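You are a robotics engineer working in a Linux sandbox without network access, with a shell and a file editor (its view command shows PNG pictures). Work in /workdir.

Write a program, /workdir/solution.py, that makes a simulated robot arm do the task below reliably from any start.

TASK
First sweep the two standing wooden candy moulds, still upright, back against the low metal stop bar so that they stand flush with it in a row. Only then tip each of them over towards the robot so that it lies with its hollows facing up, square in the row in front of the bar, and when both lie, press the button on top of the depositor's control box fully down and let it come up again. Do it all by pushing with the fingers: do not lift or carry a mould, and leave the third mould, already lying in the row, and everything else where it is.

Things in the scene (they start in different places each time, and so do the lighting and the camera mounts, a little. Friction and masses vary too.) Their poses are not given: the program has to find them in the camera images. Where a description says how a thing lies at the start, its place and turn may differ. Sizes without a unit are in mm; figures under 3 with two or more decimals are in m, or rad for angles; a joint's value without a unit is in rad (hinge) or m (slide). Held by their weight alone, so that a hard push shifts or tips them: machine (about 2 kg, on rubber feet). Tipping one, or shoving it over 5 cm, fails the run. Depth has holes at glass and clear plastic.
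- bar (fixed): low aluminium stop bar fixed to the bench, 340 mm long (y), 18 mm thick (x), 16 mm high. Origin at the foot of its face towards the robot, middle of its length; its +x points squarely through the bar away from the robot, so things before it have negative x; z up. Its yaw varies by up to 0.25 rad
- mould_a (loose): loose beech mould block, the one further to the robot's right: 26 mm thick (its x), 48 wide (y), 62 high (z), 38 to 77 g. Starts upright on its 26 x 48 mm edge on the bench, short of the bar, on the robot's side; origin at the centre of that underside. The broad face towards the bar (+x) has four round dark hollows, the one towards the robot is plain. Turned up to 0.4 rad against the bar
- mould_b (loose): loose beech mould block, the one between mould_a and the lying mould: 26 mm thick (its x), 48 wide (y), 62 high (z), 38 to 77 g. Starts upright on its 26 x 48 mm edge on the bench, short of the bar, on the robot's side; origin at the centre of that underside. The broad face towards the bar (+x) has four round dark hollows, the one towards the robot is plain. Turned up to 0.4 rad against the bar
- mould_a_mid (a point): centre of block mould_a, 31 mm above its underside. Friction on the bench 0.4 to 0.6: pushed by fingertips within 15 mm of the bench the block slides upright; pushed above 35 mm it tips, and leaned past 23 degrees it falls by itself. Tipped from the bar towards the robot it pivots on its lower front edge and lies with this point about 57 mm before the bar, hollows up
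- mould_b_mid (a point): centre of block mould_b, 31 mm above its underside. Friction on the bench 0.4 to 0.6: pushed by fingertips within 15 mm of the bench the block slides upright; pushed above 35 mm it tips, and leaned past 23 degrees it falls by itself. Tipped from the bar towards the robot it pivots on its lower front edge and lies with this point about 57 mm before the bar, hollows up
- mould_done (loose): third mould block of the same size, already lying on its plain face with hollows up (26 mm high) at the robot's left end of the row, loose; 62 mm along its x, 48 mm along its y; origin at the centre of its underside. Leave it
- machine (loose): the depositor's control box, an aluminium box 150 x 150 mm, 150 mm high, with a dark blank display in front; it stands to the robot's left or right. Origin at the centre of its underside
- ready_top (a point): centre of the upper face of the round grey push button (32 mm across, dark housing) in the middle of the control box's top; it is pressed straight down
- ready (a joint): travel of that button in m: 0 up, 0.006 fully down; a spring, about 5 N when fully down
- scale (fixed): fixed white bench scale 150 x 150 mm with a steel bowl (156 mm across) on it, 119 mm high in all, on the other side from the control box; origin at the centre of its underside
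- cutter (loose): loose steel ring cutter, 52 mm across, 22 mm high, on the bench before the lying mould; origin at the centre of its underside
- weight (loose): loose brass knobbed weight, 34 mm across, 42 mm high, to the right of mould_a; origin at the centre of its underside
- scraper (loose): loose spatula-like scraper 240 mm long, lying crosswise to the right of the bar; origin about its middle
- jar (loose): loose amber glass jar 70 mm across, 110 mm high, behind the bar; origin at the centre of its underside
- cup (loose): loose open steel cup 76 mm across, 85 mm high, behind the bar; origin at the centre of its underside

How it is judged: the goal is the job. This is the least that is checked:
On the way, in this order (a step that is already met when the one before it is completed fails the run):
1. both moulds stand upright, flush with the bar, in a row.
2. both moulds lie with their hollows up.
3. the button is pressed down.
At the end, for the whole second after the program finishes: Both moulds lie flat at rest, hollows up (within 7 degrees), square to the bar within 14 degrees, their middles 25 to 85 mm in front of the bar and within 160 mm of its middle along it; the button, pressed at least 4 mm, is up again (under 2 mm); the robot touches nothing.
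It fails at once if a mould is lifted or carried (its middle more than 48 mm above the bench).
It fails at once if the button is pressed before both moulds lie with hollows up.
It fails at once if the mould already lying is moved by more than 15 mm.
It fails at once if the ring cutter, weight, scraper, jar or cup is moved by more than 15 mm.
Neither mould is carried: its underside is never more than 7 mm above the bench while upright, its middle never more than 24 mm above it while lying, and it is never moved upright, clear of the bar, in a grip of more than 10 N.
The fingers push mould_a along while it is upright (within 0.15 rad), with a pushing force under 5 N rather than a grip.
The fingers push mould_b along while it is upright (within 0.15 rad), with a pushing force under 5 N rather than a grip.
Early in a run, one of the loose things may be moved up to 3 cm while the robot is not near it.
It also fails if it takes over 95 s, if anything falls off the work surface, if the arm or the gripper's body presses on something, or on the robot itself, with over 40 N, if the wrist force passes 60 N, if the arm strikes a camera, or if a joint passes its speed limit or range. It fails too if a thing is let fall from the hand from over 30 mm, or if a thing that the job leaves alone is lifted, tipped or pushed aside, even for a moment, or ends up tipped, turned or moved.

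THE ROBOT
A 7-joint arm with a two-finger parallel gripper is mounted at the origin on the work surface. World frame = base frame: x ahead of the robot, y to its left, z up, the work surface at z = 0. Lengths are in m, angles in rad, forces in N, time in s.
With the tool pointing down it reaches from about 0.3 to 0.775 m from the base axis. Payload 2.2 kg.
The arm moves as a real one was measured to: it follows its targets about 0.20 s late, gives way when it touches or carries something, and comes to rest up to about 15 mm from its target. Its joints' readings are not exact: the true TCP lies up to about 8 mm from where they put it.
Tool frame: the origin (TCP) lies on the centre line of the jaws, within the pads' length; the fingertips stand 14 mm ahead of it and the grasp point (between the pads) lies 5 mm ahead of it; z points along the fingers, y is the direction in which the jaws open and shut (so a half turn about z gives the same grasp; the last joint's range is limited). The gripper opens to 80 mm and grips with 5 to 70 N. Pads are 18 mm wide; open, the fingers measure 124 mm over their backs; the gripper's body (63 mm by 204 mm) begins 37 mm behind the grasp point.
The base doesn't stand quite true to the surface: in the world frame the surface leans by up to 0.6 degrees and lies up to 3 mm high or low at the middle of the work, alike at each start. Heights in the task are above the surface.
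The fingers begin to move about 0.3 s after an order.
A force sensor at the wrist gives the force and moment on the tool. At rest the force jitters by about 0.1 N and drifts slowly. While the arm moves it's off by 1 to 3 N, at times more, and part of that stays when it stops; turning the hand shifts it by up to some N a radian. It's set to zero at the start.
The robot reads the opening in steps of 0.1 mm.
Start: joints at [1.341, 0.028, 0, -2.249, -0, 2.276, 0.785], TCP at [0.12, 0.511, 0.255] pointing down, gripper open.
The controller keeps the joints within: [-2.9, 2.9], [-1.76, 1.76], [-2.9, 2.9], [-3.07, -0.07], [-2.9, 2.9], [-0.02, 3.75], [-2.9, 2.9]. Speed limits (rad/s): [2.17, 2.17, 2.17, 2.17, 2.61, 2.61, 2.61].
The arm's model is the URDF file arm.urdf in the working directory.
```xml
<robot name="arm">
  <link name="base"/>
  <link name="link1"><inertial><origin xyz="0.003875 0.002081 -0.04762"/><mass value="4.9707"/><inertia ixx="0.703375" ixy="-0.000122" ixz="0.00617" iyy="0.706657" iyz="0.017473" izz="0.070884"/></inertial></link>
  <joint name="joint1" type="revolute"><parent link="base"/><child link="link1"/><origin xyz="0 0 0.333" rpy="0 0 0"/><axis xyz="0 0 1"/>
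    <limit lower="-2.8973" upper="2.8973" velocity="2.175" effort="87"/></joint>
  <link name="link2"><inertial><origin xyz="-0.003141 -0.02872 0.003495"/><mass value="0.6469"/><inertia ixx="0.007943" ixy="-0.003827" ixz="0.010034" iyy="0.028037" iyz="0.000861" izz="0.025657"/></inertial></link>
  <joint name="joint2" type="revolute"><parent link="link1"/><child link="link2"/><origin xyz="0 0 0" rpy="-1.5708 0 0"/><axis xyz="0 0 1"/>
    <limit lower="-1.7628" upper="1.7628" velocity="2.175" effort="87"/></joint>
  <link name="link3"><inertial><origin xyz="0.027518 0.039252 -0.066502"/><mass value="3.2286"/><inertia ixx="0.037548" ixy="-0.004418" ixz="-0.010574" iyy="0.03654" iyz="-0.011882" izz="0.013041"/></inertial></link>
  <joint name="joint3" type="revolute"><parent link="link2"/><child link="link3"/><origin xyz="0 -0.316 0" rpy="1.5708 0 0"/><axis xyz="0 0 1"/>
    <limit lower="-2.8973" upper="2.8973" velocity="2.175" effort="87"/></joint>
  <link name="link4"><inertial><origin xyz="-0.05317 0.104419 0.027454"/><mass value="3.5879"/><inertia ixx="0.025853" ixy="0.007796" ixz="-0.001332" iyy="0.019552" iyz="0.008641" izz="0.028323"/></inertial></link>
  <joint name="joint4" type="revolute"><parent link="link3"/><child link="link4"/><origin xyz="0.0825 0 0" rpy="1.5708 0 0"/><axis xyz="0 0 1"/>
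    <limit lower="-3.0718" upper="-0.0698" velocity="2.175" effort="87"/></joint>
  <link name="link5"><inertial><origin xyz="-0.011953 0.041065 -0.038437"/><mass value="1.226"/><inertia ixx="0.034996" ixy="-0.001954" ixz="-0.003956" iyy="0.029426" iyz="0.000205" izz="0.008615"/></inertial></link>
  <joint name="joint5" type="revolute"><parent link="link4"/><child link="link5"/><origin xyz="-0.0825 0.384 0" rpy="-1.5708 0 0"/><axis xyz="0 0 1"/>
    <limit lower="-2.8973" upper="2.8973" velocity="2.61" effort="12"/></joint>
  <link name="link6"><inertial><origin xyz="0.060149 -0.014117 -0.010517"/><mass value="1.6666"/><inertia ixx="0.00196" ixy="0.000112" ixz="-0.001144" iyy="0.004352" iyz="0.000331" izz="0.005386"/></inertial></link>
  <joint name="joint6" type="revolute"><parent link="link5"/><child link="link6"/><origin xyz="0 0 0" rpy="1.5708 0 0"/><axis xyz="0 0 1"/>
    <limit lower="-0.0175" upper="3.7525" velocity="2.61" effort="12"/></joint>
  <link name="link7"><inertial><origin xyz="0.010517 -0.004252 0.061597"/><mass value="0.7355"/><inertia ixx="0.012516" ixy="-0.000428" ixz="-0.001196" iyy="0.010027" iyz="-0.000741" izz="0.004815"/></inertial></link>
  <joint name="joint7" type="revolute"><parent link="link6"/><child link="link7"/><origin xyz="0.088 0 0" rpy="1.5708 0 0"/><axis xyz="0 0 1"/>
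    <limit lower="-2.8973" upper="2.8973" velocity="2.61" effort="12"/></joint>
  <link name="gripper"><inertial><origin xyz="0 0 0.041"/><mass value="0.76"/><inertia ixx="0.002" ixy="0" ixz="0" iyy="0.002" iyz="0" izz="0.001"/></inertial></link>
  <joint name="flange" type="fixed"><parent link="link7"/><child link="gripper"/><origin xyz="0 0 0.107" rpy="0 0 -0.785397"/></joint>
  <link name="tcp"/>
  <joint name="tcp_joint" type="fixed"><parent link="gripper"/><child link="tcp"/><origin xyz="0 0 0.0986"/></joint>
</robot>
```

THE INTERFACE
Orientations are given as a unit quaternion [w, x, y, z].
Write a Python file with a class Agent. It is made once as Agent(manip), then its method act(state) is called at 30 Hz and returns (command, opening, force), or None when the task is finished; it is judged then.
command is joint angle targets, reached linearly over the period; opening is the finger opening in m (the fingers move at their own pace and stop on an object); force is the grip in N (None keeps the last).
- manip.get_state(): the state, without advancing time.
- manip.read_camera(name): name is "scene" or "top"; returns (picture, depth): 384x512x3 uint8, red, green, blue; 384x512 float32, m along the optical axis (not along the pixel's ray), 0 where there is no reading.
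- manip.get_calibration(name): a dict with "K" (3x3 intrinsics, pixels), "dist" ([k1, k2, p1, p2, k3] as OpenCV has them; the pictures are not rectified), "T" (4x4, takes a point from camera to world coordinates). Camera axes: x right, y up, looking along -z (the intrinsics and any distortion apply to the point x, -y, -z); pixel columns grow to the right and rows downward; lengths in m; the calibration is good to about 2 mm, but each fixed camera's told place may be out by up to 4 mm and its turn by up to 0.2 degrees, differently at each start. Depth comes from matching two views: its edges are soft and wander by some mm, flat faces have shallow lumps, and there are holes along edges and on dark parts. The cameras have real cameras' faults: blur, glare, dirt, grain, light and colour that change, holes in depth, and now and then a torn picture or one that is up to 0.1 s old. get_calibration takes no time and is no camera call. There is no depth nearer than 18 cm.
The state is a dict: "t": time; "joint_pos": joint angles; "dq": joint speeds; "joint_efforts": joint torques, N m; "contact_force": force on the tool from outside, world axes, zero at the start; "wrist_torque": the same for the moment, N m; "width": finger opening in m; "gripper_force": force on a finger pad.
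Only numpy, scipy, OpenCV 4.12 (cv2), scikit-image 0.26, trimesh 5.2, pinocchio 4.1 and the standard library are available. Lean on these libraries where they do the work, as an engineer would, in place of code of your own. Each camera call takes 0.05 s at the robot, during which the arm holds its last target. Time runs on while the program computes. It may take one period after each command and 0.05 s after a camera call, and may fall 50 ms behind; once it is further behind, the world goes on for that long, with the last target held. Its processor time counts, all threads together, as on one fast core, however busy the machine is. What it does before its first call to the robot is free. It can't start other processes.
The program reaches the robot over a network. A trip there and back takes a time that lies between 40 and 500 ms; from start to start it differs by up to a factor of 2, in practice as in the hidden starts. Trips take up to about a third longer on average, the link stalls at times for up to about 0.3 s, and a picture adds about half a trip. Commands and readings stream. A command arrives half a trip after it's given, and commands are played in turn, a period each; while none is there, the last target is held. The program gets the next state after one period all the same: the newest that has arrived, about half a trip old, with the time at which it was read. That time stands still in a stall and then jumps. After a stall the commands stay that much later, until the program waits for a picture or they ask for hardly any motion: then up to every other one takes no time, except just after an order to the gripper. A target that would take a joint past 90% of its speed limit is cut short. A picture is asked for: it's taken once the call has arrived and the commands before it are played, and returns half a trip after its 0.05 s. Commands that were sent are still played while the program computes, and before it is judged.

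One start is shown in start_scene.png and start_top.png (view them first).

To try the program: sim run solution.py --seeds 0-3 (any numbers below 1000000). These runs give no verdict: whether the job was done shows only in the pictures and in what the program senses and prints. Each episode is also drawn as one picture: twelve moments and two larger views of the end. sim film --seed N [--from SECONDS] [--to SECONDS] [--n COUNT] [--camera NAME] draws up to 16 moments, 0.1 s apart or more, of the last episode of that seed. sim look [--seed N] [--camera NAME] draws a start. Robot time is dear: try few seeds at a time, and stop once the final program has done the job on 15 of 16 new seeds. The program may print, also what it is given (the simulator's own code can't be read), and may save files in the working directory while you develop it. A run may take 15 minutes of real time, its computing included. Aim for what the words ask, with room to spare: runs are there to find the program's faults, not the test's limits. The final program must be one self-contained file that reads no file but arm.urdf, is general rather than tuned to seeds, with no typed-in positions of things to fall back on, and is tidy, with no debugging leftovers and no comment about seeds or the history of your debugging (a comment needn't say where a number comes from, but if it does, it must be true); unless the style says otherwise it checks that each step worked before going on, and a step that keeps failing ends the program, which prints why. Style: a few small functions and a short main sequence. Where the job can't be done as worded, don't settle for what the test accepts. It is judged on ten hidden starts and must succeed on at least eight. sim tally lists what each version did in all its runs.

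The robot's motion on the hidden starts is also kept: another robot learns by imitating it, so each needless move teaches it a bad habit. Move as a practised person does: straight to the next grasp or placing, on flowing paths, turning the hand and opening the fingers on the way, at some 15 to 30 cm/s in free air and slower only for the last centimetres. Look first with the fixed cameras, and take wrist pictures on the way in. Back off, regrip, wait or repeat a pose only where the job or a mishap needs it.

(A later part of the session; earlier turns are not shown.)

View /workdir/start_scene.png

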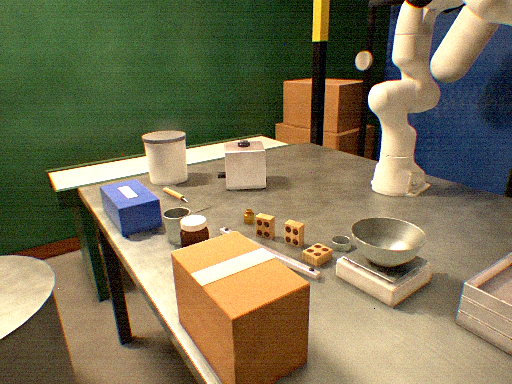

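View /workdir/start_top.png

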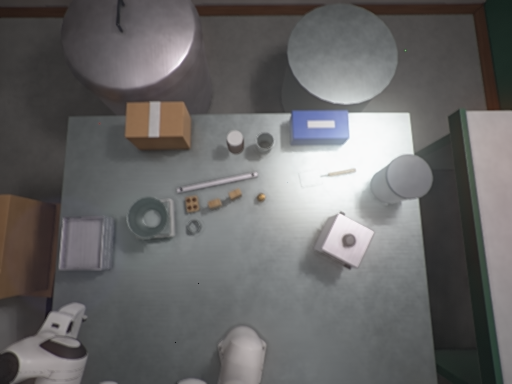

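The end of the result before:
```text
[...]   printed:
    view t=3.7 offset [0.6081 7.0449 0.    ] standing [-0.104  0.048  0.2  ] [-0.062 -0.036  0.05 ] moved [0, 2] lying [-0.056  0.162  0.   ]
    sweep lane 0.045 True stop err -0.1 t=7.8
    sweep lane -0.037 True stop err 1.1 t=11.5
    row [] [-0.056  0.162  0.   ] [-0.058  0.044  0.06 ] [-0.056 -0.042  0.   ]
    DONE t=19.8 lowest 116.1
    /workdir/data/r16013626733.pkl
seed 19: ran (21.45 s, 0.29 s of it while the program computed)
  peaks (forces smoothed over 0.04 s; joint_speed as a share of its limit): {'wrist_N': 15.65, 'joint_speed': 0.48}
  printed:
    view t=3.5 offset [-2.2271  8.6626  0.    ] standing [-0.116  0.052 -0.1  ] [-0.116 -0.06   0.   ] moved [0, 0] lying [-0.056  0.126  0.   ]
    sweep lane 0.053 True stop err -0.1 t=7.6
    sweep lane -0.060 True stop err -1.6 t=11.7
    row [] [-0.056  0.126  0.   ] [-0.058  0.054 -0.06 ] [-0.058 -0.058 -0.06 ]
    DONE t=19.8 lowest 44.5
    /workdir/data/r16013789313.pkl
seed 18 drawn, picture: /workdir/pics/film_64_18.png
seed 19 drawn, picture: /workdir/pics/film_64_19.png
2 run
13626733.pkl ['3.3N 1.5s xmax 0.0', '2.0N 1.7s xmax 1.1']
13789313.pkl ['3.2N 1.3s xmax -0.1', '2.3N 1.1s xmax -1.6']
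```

```bash
cd /workdir && sed -n 1,36p solution.py; echo ...; sed -n 292,520p solution.py; python -m pyflakes solution.py 2>&1 | head; awk 'length>120' solution.py
```

```text
"""Sweep two standing moulds against the bar, tip them over, then press the button.

The palm is only 46 mm above the fingertips, less than a mould is high.  So the hand works
lengthwise, leaning forward with its jaws open around a mould: the near pad sweeps it low
down while it stands under the raised palm, and later the far pad draws its top over.

Frames and moulds' places are (x, y, yaw).  A hand pose is (x, y, z, yaw, lean) of the TCP.
"""
from collections import deque, namedtuple

import cv2
import numpy as np
import pinocchio as pin
from skimage.feature import hessian_matrix, hessian_matrix_eigvals

RATE, TRIES = 30, 3
WORLD = np.zeros(3)
MOULD_THICK, MOULD_WIDE, MOULD_HIGH = 0.026, 0.048, 0.062
BAR_THICK, BAR_LONG, BAR_HIGH = 0.018, 0.340, 0.016
BOX_SIDE, BOX_HIGH, BUTTON_HIGH, BUTTON_TRAVEL = 0.150, 0.150, 0.173, 0.006
OPEN, SHUT = 0.080, 0.002
# Points of the tool: the pads' tips with the jaws open and shut, and a dark slot on the wrist.
NEAR_PAD, FAR_PAD, SHUT_PADS = (np.array([0, y, 0.014]) for y in (-OPEN / 2, OPEN / 2, 0))
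SLOT = np.array([-0.003, 0.058, -0.1345])
VIEW_LEAN, SWEEP_LEANS, TIP_LEAN = 0.20, (0.50, 0.56), 0.38
SWEEP_HIGH, OVER_MOULDS, OVER_BOX = 0.018, 0.082, 0.205
LANE_PITCH, MAX_SLANT = MOULD_WIDE + 0.018, 0.35
FAST, NEAR, PUSH, PRESS, CREEP = 0.28, 0.16, 0.07, 0.025, 0.007  # m/s
AT_BAR, AT_BUTTON_STOP, STRUCK, GRIP = 1.5, 8.0, 14.0, 10.0  # N

Leg = namedtuple("Leg", "pose speed opening", defaults=[OPEN])


class Failure(Exception):
    """A step that cannot be completed."""

...

    def move(self, *legs, until=None):
        """Run through straight legs with rounded corners; True if `until()` cut it short."""
        ends, speeds, openings = zip(*(Leg(*leg) for leg in legs))
        poses = np.array([self.pose, *ends])
        lengths = np.linalg.norm(np.diff(poses, axis=0) * [1, 1, 1, 0.2, 0.2], axis=1)
        ticks = np.r_[0, np.cumsum(lengths / speeds)] * RATE
        window = np.hanning(17)[1:-1]
        times = np.arange(2 - len(window), ticks[-1] + len(window) + 1)
        path = [np.convolve(np.interp(times, ticks, axis), window / window.sum(), "valid") for axis in poses.T]
        for tick, pose in enumerate(np.transpose(path)):
            self.opening = openings[np.searchsorted(ticks[1:-1], tick - len(window) / 2)]
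            yield self.command(pose)
            if until and until():
                yield self.relax()
                return True
        return False

    def relax(self):
        """Joint targets for the hand's present place, so that it stops pressing."""
        self.pose = np.r_[self.locate(NEAR_PAD) - orientation(*self.pose[3:]) @ NEAR_PAD, self.pose[3:]]
        self.q, self.sense = self.solve(self.pose), np.zeros(7)
        self.recent.extend([self.q] * 2)
        return self.command(self.pose)

    def blocked(self, direction, newtons, watching):
        """A test that `newtons` halt the hand along `direction` while `watching()`, or that it struck something."""
        free = deque(maxlen=12)

        def test():
            force = np.array(self.state["contact_force"])
            speed = direction @ self.jacobian(np.array(self.state["joint_pos"]), self.tcp)[:3] @ self.state["dq"]
            if free and speed < CREEP / 2 and watching():
                return np.median(free) - force @ direction > newtons
            free.append(force @ direction)
            return np.linalg.norm(force) > STRUCK
        return test


# ---------------------------------------------------------------- the job

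def squared_y(mould):
    """Where a turned mould ends up sideways once it has swung square against the pad."""
    return mould[1] - 0.015 * np.sin(mould[2])


def gap_to_bar(mould):
    return max(-MOULD_THICK / 2 - mould[0], 0.005)


def choose_lanes(standing, lying):
    """For each standing mould, the nearest y that leaves it room to fall beside the others."""
    taken, lanes = [place[1] for place in lying], []
    for mould in standing:
        free = min([squared_y(mould)] + [y - LANE_PITCH for y in taken if y > mould[1]])
        lanes.append(max(free, squared_y(mould) - MAX_SLANT * gap_to_bar(mould)))
        taken.append(lanes[-1])
    return lanes


def is_flush(mould):
    return mould[0] > -MOULD_THICK / 2 - 0.004 and abs(mould[2]) < 0.12


def is_in_row(mould):
    return -0.085 < mould[0] < -0.025 and abs(mould[1]) < 0.160 and abs(mould[2]) < 0.25


class Agent:
    def __init__(self, manip):
        cv2.setNumThreads(1)
        self.arm, self.top = Arm(), Camera(manip, "top")
        self.steps = self.job()

    def act(self, state):
        self.arm.state = state
        try:
            return next(self.steps), self.arm.opening, GRIP
        except StopIteration:
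            return None
        except Failure as failure:
            print("Stopped:", failure)
            return None

    def job(self):
        self.arm.start()
        self.survey()
        lanes, lead_in = yield from self.line_up()
        self.update_button()
        yield from self.lay_down(lanes, lead_in)
        yield from self.press_button()

    def survey(self):
        for _ in range(TRIES):
            self.top.look()
            self.bar, self.button = find_bar(self.top), find_button(self.top)
            if self.bar is not None and self.button is not None:
                self.standing, self.lying = find_standing(self.top, self.bar), find_lying(self.top, self.bar)
                if len(self.standing) == 2 and len(self.lying) == 1:
                    return
        raise Failure("could not find the bar, the button and the three moulds")

    def update_button(self):
        """Find the button afresh, in case the box has been moved."""
        self.top.look(1)
        if (button := find_button(self.top)) is not None:
            self.button = button

    def view_row(self, lead_in):
        """Pause behind and beside the moulds to see them afresh, together with the wrist."""
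        arm, top, (x, y, _) = self.arm, self.top, self.standing[0]
        for aside in 0.095 + 0.035 * np.arange(TRIES):
            view = hand_pose(self.bar, NEAR_PAD, x - 0.06, y + aside, OVER_BOX, VIEW_LEAN)
            yield from arm.move(*lead_in, (view, FAST))
            top.look()
            yield arm.command(arm.pose)
            error, lead_in = find_slot(top, arm.locate(SLOT), view[3]), []
            standing, lying = find_standing(top, self.bar), find_lying(top, self.bar)
            if error is not None and len(standing) == len(self.standing):
                arm.correct(error)
                self.standing = standing
                if len(lying) == len(self.lying):
                    self.lying = lying
                return
        raise Failure("could not see both the wrist and the moulds that should be standing")

    def near_pad(self):
        """Where the near pad's tip is, in the bar's frame."""
        x, y, z = self.arm.locate(NEAR_PAD)
        return np.r_[to_frame(self.bar, x, y), z]

    def sweep_pose(self, x, y, z=SWEEP_HIGH):
        """The hand leans further towards the bar, so that its palm clears what stands behind it."""
        return hand_pose(self.bar, NEAR_PAD, x, y, z, np.interp(x, (-0.15, -0.05), SWEEP_LEANS))

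    def sweep(self, mould, lane, lead_in):
        """Push a standing mould up to the bar at y = `lane`; True if it was felt to arrive flush."""
        arm, (x, y, yaw), flush_x = self.arm, mould, -MOULD_THICK
        shift, behind = lane - squared_y(mould), MOULD_THICK / 2 + 0.018 + 0.010 * abs(yaw)
        start, end_y = (x - behind, y - shift * behind / gap_to_bar(mould)), y + shift

        def arrived():
            return np.all(abs(self.near_pad() - (flush_x, end_y, SWEEP_HIGH)) < 0.007)

        halted = yield from arm.move(
            *lead_in, (self.sweep_pose(*start, OVER_MOULDS), FAST), (self.sweep_pose(*start), NEAR),
            (self.sweep_pose(flush_x - 0.0055, end_y), PUSH), (self.sweep_pose(flush_x + 0.016, end_y), CREEP),
            until=arm.blocked(np.array([np.cos(self.bar[2]), np.sin(self.bar[2]), 0]), AT_BAR, arrived))
        return halted and arrived()

    def let_go(self, high):
        """Legs that leave a swept mould without dragging it and rise to `high`."""
        x, y, z = self.near_pad()
        return [(self.sweep_pose(x - 0.014, y, z + 0.003), NEAR), (self.sweep_pose(x - 0.020, y, high), FAST)]

    def line_up(self):
        """Sweep every standing mould flush with the bar, looking again if one does not feel right."""
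        lead_in = []
        for _ in range(TRIES):
            yield from self.view_row(lead_in)
            lanes, lead_in = choose_lanes(self.standing, self.lying), []
            for mould, lane in zip(self.standing, lanes):
                if is_flush(mould):
                    continue
                if not (yield from self.sweep(mould, lane, lead_in)):
                    lead_in = self.let_go(OVER_BOX)
                    break
                lead_in = self.let_go(OVER_MOULDS)
            else:
                return lanes, lead_in
        raise Failure("the moulds would not stand flush with the bar")

    def pull_over(self, lanes):
        """Legs that draw each flush mould's top along its arc until it falls, from right to left."""
        return [(hand_pose(self.bar, FAR_PAD, x, lane, z, TIP_LEAN), speed) for lane in lanes[::-1]
                for x, z, speed in ((0.015, OVER_MOULDS, FAST), (0.013, 0.047, NEAR),
                                    (-0.032, 0.058, PUSH), (-0.038, OVER_MOULDS, NEAR))]

    def lay_down(self, lanes, lead_in):
        """Tip the flush moulds over, and check the row on arriving above the button."""
        for attempt in range(TRIES):
            if attempt:
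                lanes, lead_in = yield from self.line_up()
            legs, above = self.pull_over(lanes), self.over_button(OVER_BOX)
            rise = 0.8 * legs[-1][0] + 0.2 * above
            rise[2] = OVER_BOX - 0.02
            yield from self.arm.move(*lead_in, *legs, (rise, FAST, SHUT), (above, FAST, SHUT))
            if self.row_is_laid():
                return
        raise Failure("the moulds would not tip over")

    def row_is_laid(self):
        """True if the row is complete, False if a mould still stands."""
        for _ in range(TRIES):
            self.top.look()
            self.standing, self.lying = find_standing(self.top, self.bar), find_lying(self.top, self.bar)
            if len(self.standing) + len(self.lying) == 3 and all(map(is_in_row, self.lying[1:])):
                return not self.standing
        raise Failure("a mould has fallen out of the row, or not with its hollows up")

    def over_button(self, z):
        return hand_pose(WORLD, SHUT_PADS, *self.button, z)

    def press_button(self):
        """Press until the button's stop is felt at the right height, and let it up again."""
        arm = self.arm

        def depth():
            return BUTTON_HIGH - arm.locate(SHUT_PADS)[2]

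        for attempt in range(TRIES):
            if attempt:
                yield from arm.move((hand_pose(self.bar, SHUT_PADS, -0.10, -0.04, OVER_BOX), FAST, SHUT))
                self.update_button()
            halted = yield from arm.move(
                (self.over_button(OVER_BOX), FAST, SHUT), (self.over_button(BUTTON_HIGH + 0.006), NEAR, SHUT),
                (self.over_button(BUTTON_HIGH - 0.045), PRESS, SHUT),
                until=arm.blocked(np.array([0, 0, -1]), AT_BUTTON_STOP, lambda: depth() > -0.008))
            pressed = halted and abs(depth() - BUTTON_TRAVEL) < 0.006
            yield from arm.move((self.over_button(OVER_BOX), NEAR, SHUT))
            if pressed:
                return
        raise Failure("the button did not go down to its stop")
```

```bash
cd /workdir && sed -i 's/"""The hand leans further towards the bar, so that its palm clears what stands behind it."""/"""Near the bar the hand leans more, so that its palm clears the things behind the bar."""/' solution.py && md5sum solution.py && sim run solution.py --seeds 100-103
```

```text
d3ad9093935cf45ec70e1028b90037b7  solution.py
seed 100: ran (20.29 s, 0.1 s of it while the program computed)
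  peaks (forces smoothed over 0.04 s; joint_speed as a share of its limit): {'wrist_N': 16.48, 'joint_speed': 0.51}
seed 101: ran (21.31 s, 0.1 s of it while the program computed)
  peaks (forces smoothed over 0.04 s; joint_speed as a share of its limit): {'wrist_N': 16.67, 'joint_speed': 0.57}
seed 102: ran (20.83 s, 0.1 s of it while the program computed)
  peaks (forces smoothed over 0.04 s; joint_speed as a share of its limit): {'wrist_N': 17.24, 'joint_speed': 0.53}
seed 103: ran (19.29 s, 0.16 s of it while the program computed)
  peaks (forces smoothed over 0.04 s; joint_speed as a share of its limit): {'wrist_N': 16.1, 'joint_speed': 0.58}
seed 100 drawn, picture: /workdir/pics/film_68_100.png
seed 101 drawn, picture: /workdir/pics/film_68_101.png
seed 102 drawn, picture: /workdir/pics/film_68_102.png
seed 103 drawn, picture: /workdir/pics/film_68_103.png
4 run
```

```bash
cd /workdir && cat > dev/ends.py <<'E'
import cv2,sys,numpy as np
v=sys.argv[1];ims=[cv2.imread(f'pics/film_{v}_{s}.png') if 0 else cv2.imread(__import__('glob').glob(f'pics/film_*_{s}.png')[-1])[675:] for s in sys.argv[1:]]
R=[np.hstack([cv2.resize(i[130:310,130:430],None,fx=2,fy=2,interpolation=cv2.INTER_CUBIC),cv2.resize(i[120:360,700:1200],None,fx=1.5,fy=1.5,interpolation=cv2.INTER_CUBIC)]) for i in ims]
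cv2.imwrite('pics/z.png',np.vstack(R))
E
python dev/ends.py 100 101 102 103
```

View /workdir/pics/z.png

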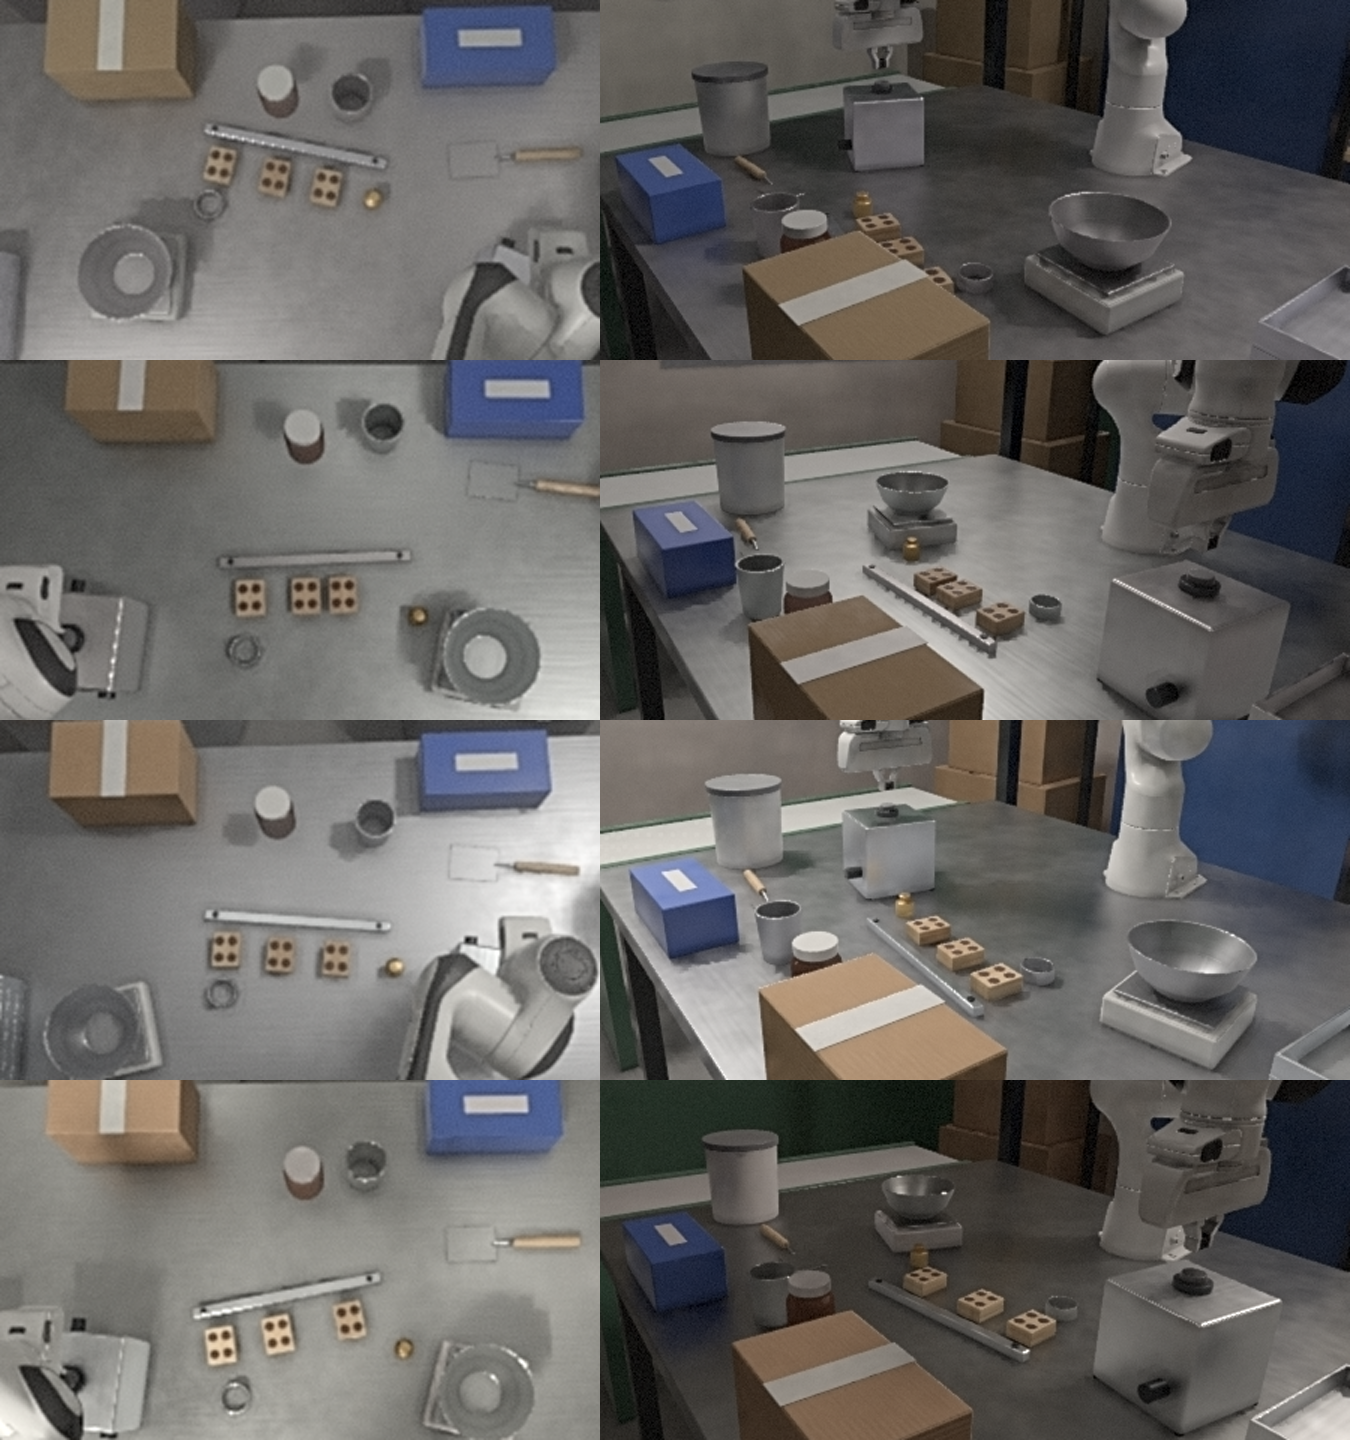

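```bash
cd /workdir && sim run solution.py --seeds 104-109 | grep -v drawn; python dev/ends.py 104 105 106 107 108 109
```

View /workdir/pics/z.png

```text
seed 104: ran (20.5 s, 0.15 s of it while the program computed)
  peaks (forces smoothed over 0.04 s; joint_speed as a share of its limit): {'wrist_N': 14.91, 'joint_speed': 0.5}
seed 105: ran (21.58 s, 0.15 s of it while the program computed)
  peaks (forces smoothed over 0.04 s; joint_speed as a share of its limit): {'wrist_N': 18.68, 'joint_speed': 0.51}
seed 106: ran (20.45 s, 0.1 s of it while the program computed)
  peaks (forces smoothed over 0.04 s; joint_speed as a share of its limit): {'wrist_N': 16.85, 'joint_speed': 0.52}
seed 107: ran (22.79 s, 0.1 s of it while the program computed)
  peaks (forces smoothed over 0.04 s; joint_speed as a share of its limit): {'wrist_N': 15.25, 'joint_speed': 0.52}
seed 108: ran (21.82 s, 0.09 s of it while the program computed)
  peaks (forces smoothed over 0.04 s; joint_speed as a share of its limit): {'wrist_N': 15.27, 'joint_speed': 0.51}
seed 109: ran (21.35 s, 0.09 s of it while the program computed)
  peaks (forces smoothed over 0.04 s; joint_speed as a share of its limit): {'wrist_N': 17.35, 'joint_speed': 0.68}
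6 run
```

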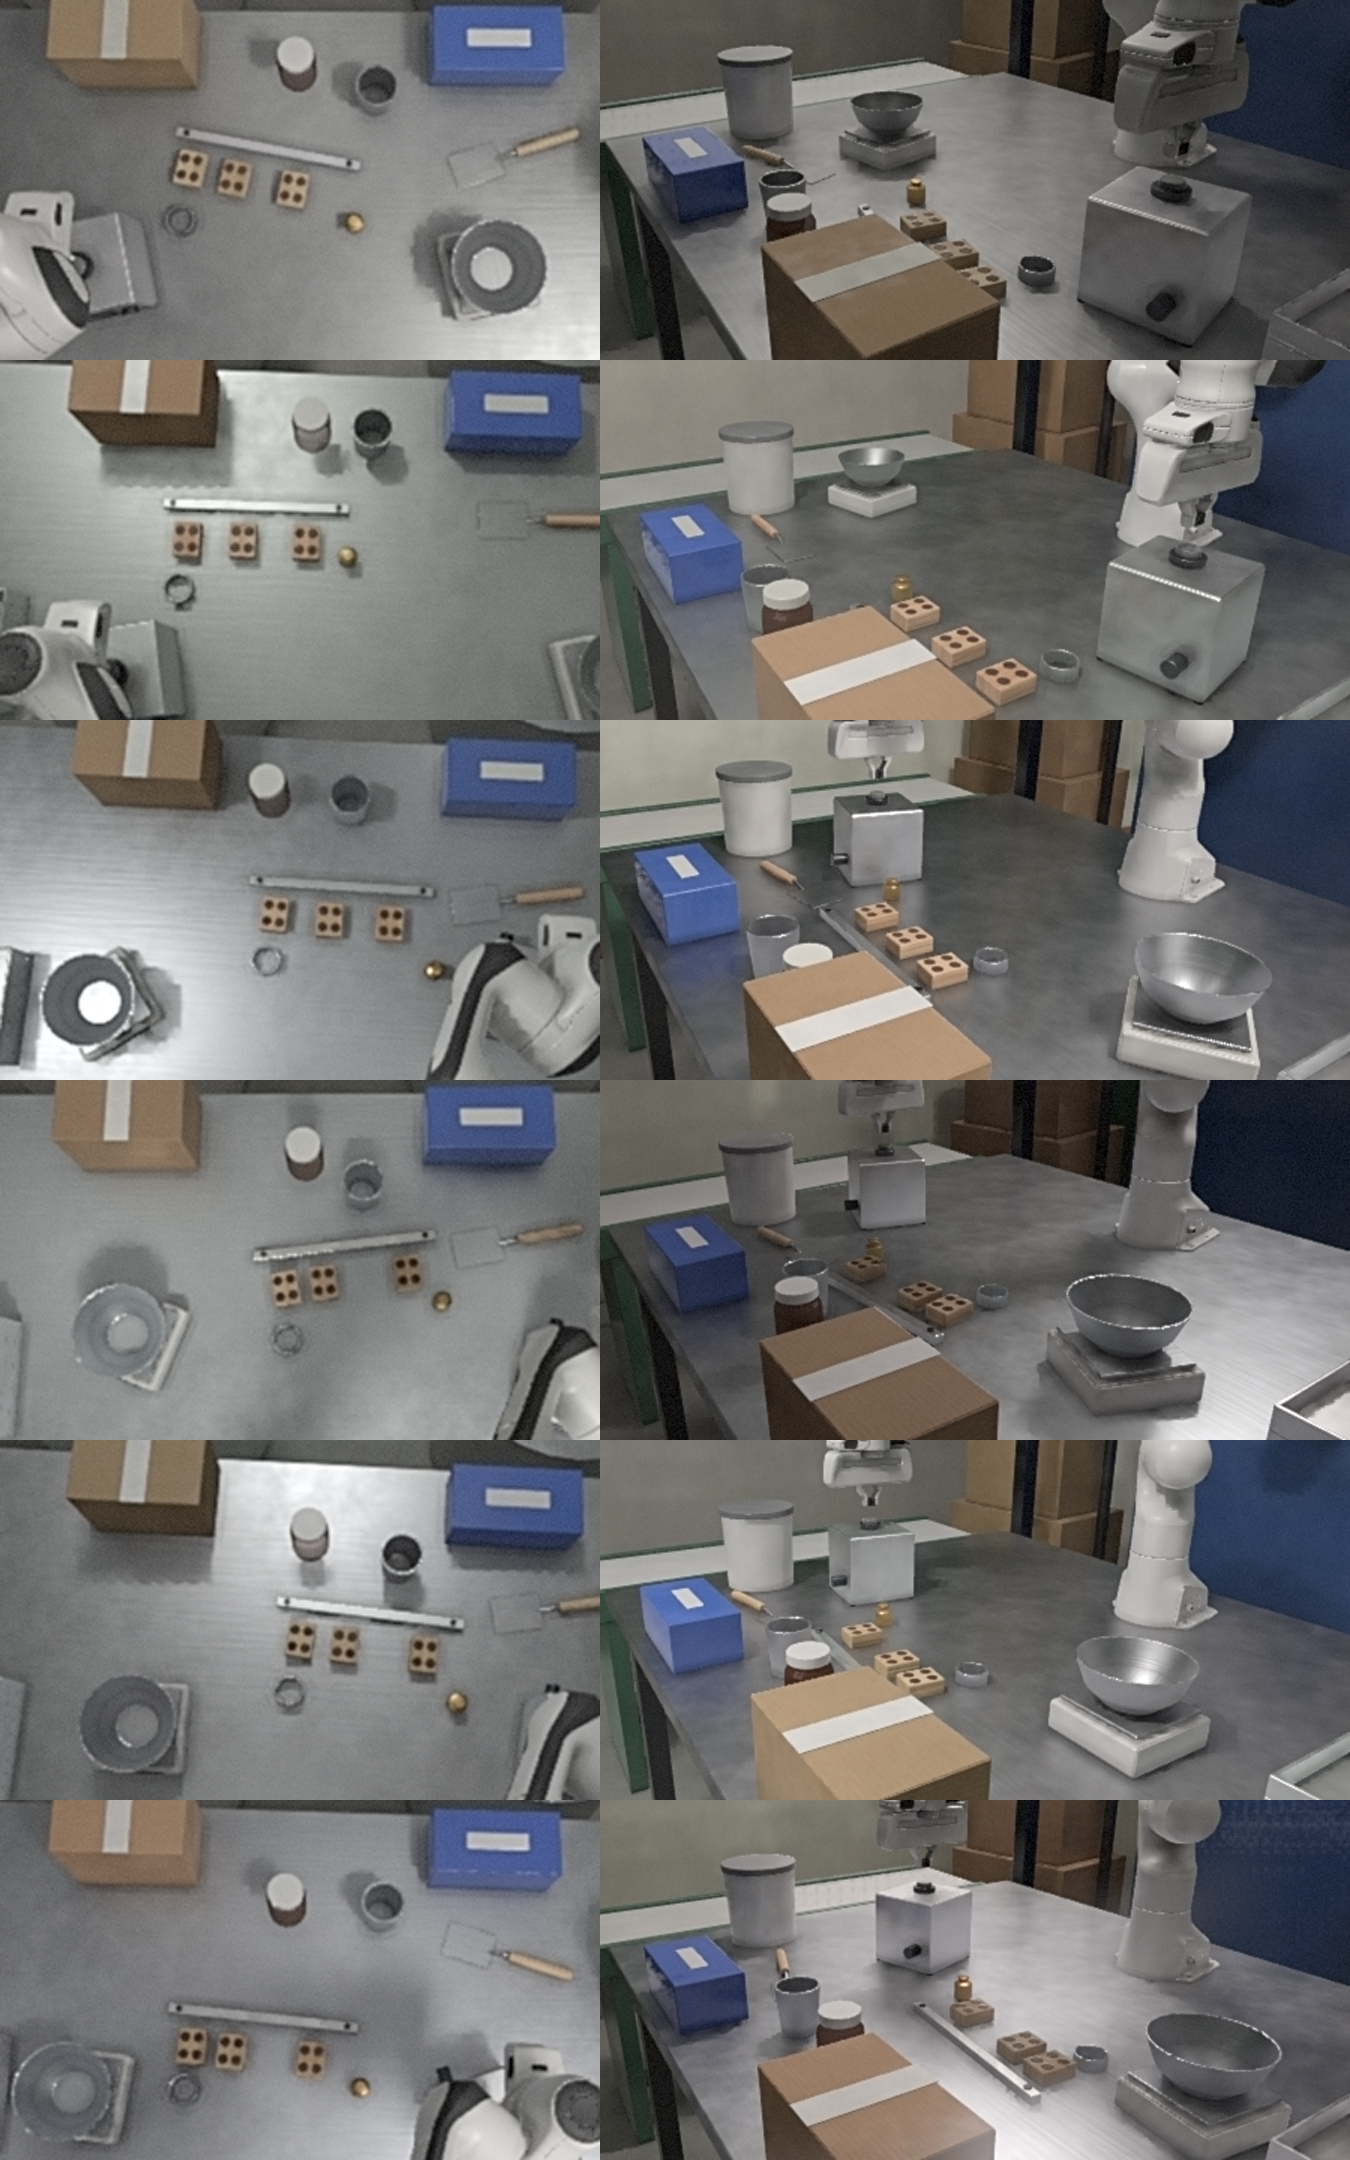

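```bash
cd /workdir && sim run solution.py --seeds 110-115 | grep -v drawn; python dev/ends.py 110 111 112 113 114 115; sim tally | tail -6
```

View /workdir/pics/z.png

```text
seed 110: ran (22.67 s, 0.1 s of it while the program computed)
  peaks (forces smoothed over 0.04 s; joint_speed as a share of its limit): {'wrist_N': 17.27, 'joint_speed': 0.54}
seed 111: ran (21.39 s, 0.1 s of it while the program computed)
  peaks (forces smoothed over 0.04 s; joint_speed as a share of its limit): {'wrist_N': 15.86, 'joint_speed': 0.49}
seed 112: ran (21.39 s, 0.1 s of it while the program computed)
  peaks (forces smoothed over 0.04 s; joint_speed as a share of its limit): {'wrist_N': 15.22, 'joint_speed': 0.55}
seed 113: ran (21.12 s, 0.1 s of it while the program computed)
  peaks (forces smoothed over 0.04 s; joint_speed as a share of its limit): {'wrist_N': 15.23, 'joint_speed': 0.56}
seed 114: ran (20.79 s, 0.1 s of it while the program computed)
  peaks (forces smoothed over 0.04 s; joint_speed as a share of its limit): {'wrist_N': 16.36, 'joint_speed': 0.49}
seed 115: ran (22.1 s, 0.1 s of it while the program computed)
  peaks (forces smoothed over 0.04 s; joint_speed as a share of its limit): {'wrist_N': 16.25, 'joint_speed': 0.57}
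6 run
version 16, dev/run.py: 1 runs, on seeds 9; peak wrist force 4 N, highest fall 0 mm, largest shift of a thing to be left alone 0 mm
version 17, dev/run.py: 2 runs, on seeds 10,14; peak wrist force 6 N, highest fall 0 mm, largest shift of a thing to be left alone 0 mm
version 18, dev/run.py: 2 runs, on seeds 15-16; peak wrist force 17 N, highest fall 0 mm, largest shift of a thing to be left alone 0 mm
version 19, dev/run.py: 1 runs, on seeds 17; peak wrist force 30 N, highest fall 0 mm, largest shift of a thing to be left alone 0 mm
version 20, dev/run.py: 2 runs, on seeds 18-19; peak wrist force 17 N, highest fall 0 mm, largest shift of a thing to be left alone 0 mm
version 21, solution.py as it stands: 16 runs, on seeds 100-115; peak wrist force 19 N, highest fall 0 mm, largest shift of a thing to be left alone 0 mm
```

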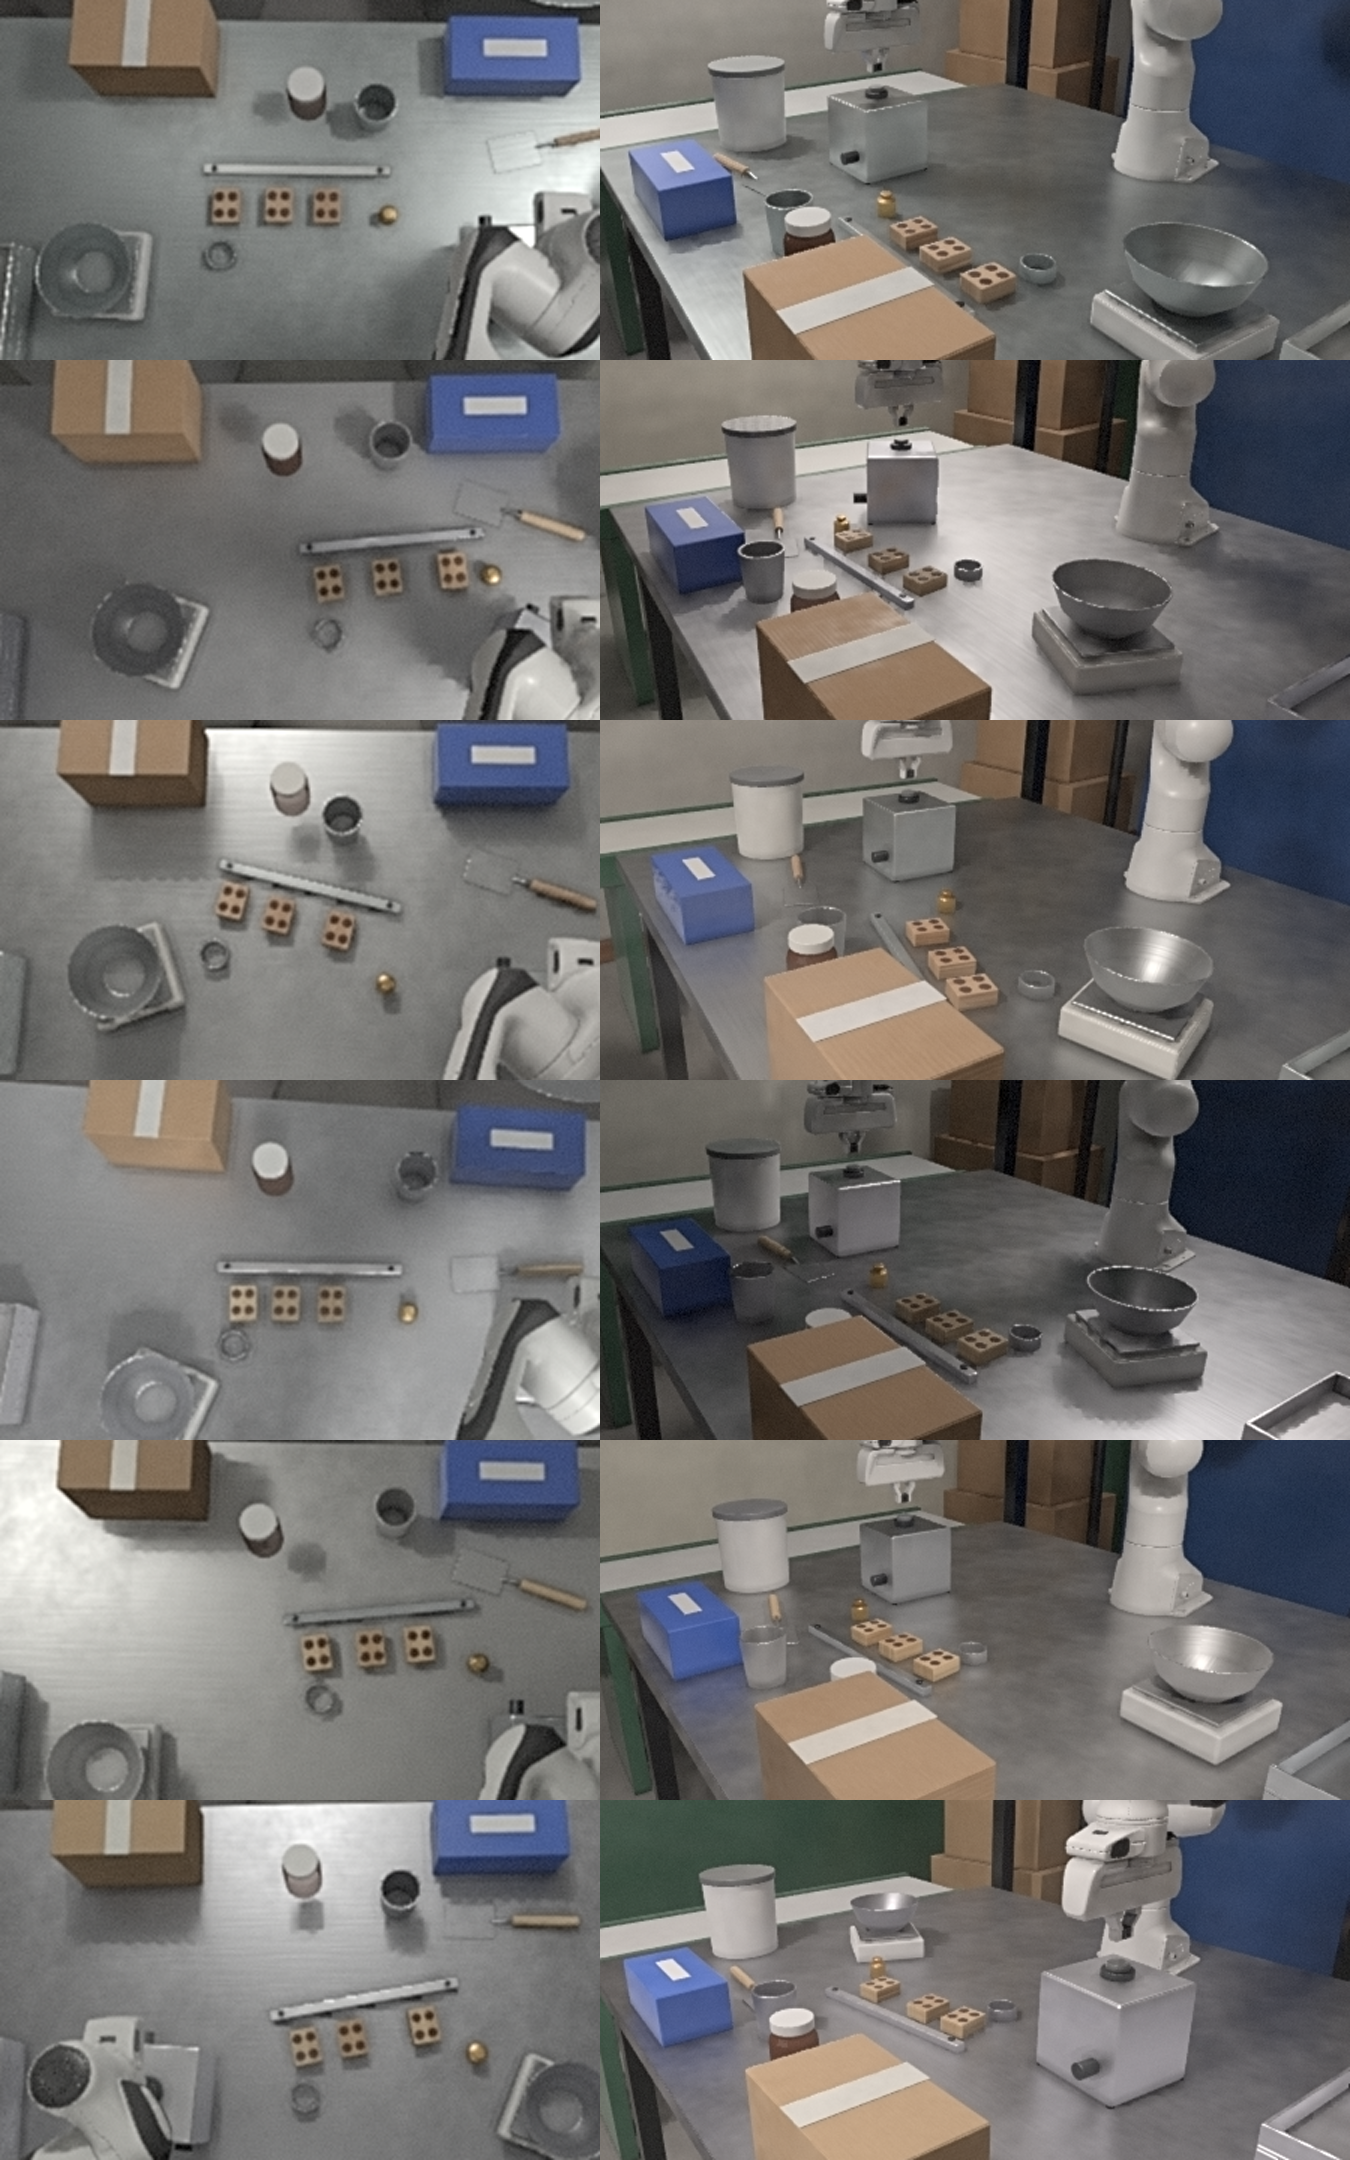

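```bash
cd /workdir && sim film --seed 113 --from 6 --to 19.5 --n 16 --camera scene; md5sum solution.py; wc -l solution.py
```

```text
picture: /workdir/pics/part_2_113.png
d3ad9093935cf45ec70e1028b90037b7  solution.py
514 solution.py
```

View /workdir/pics/part_2_113.png

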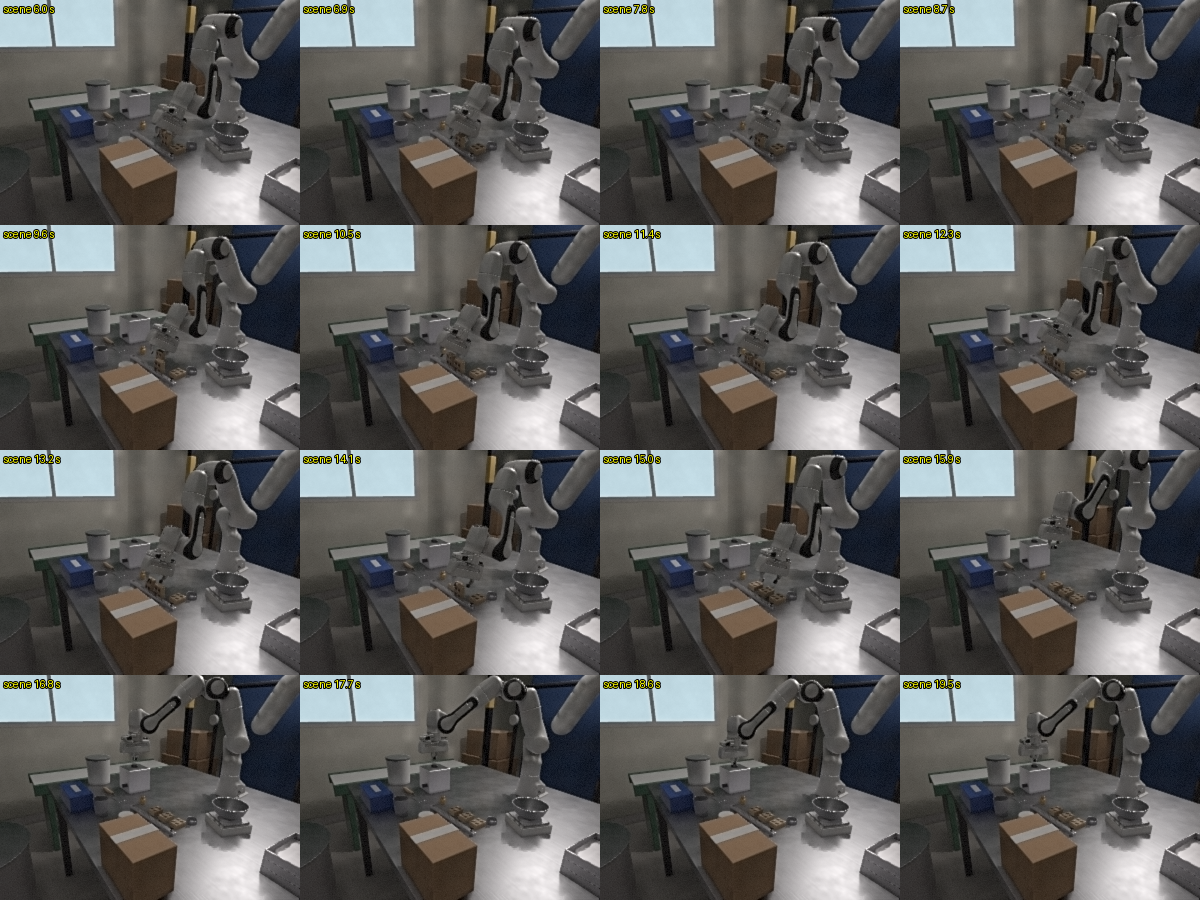

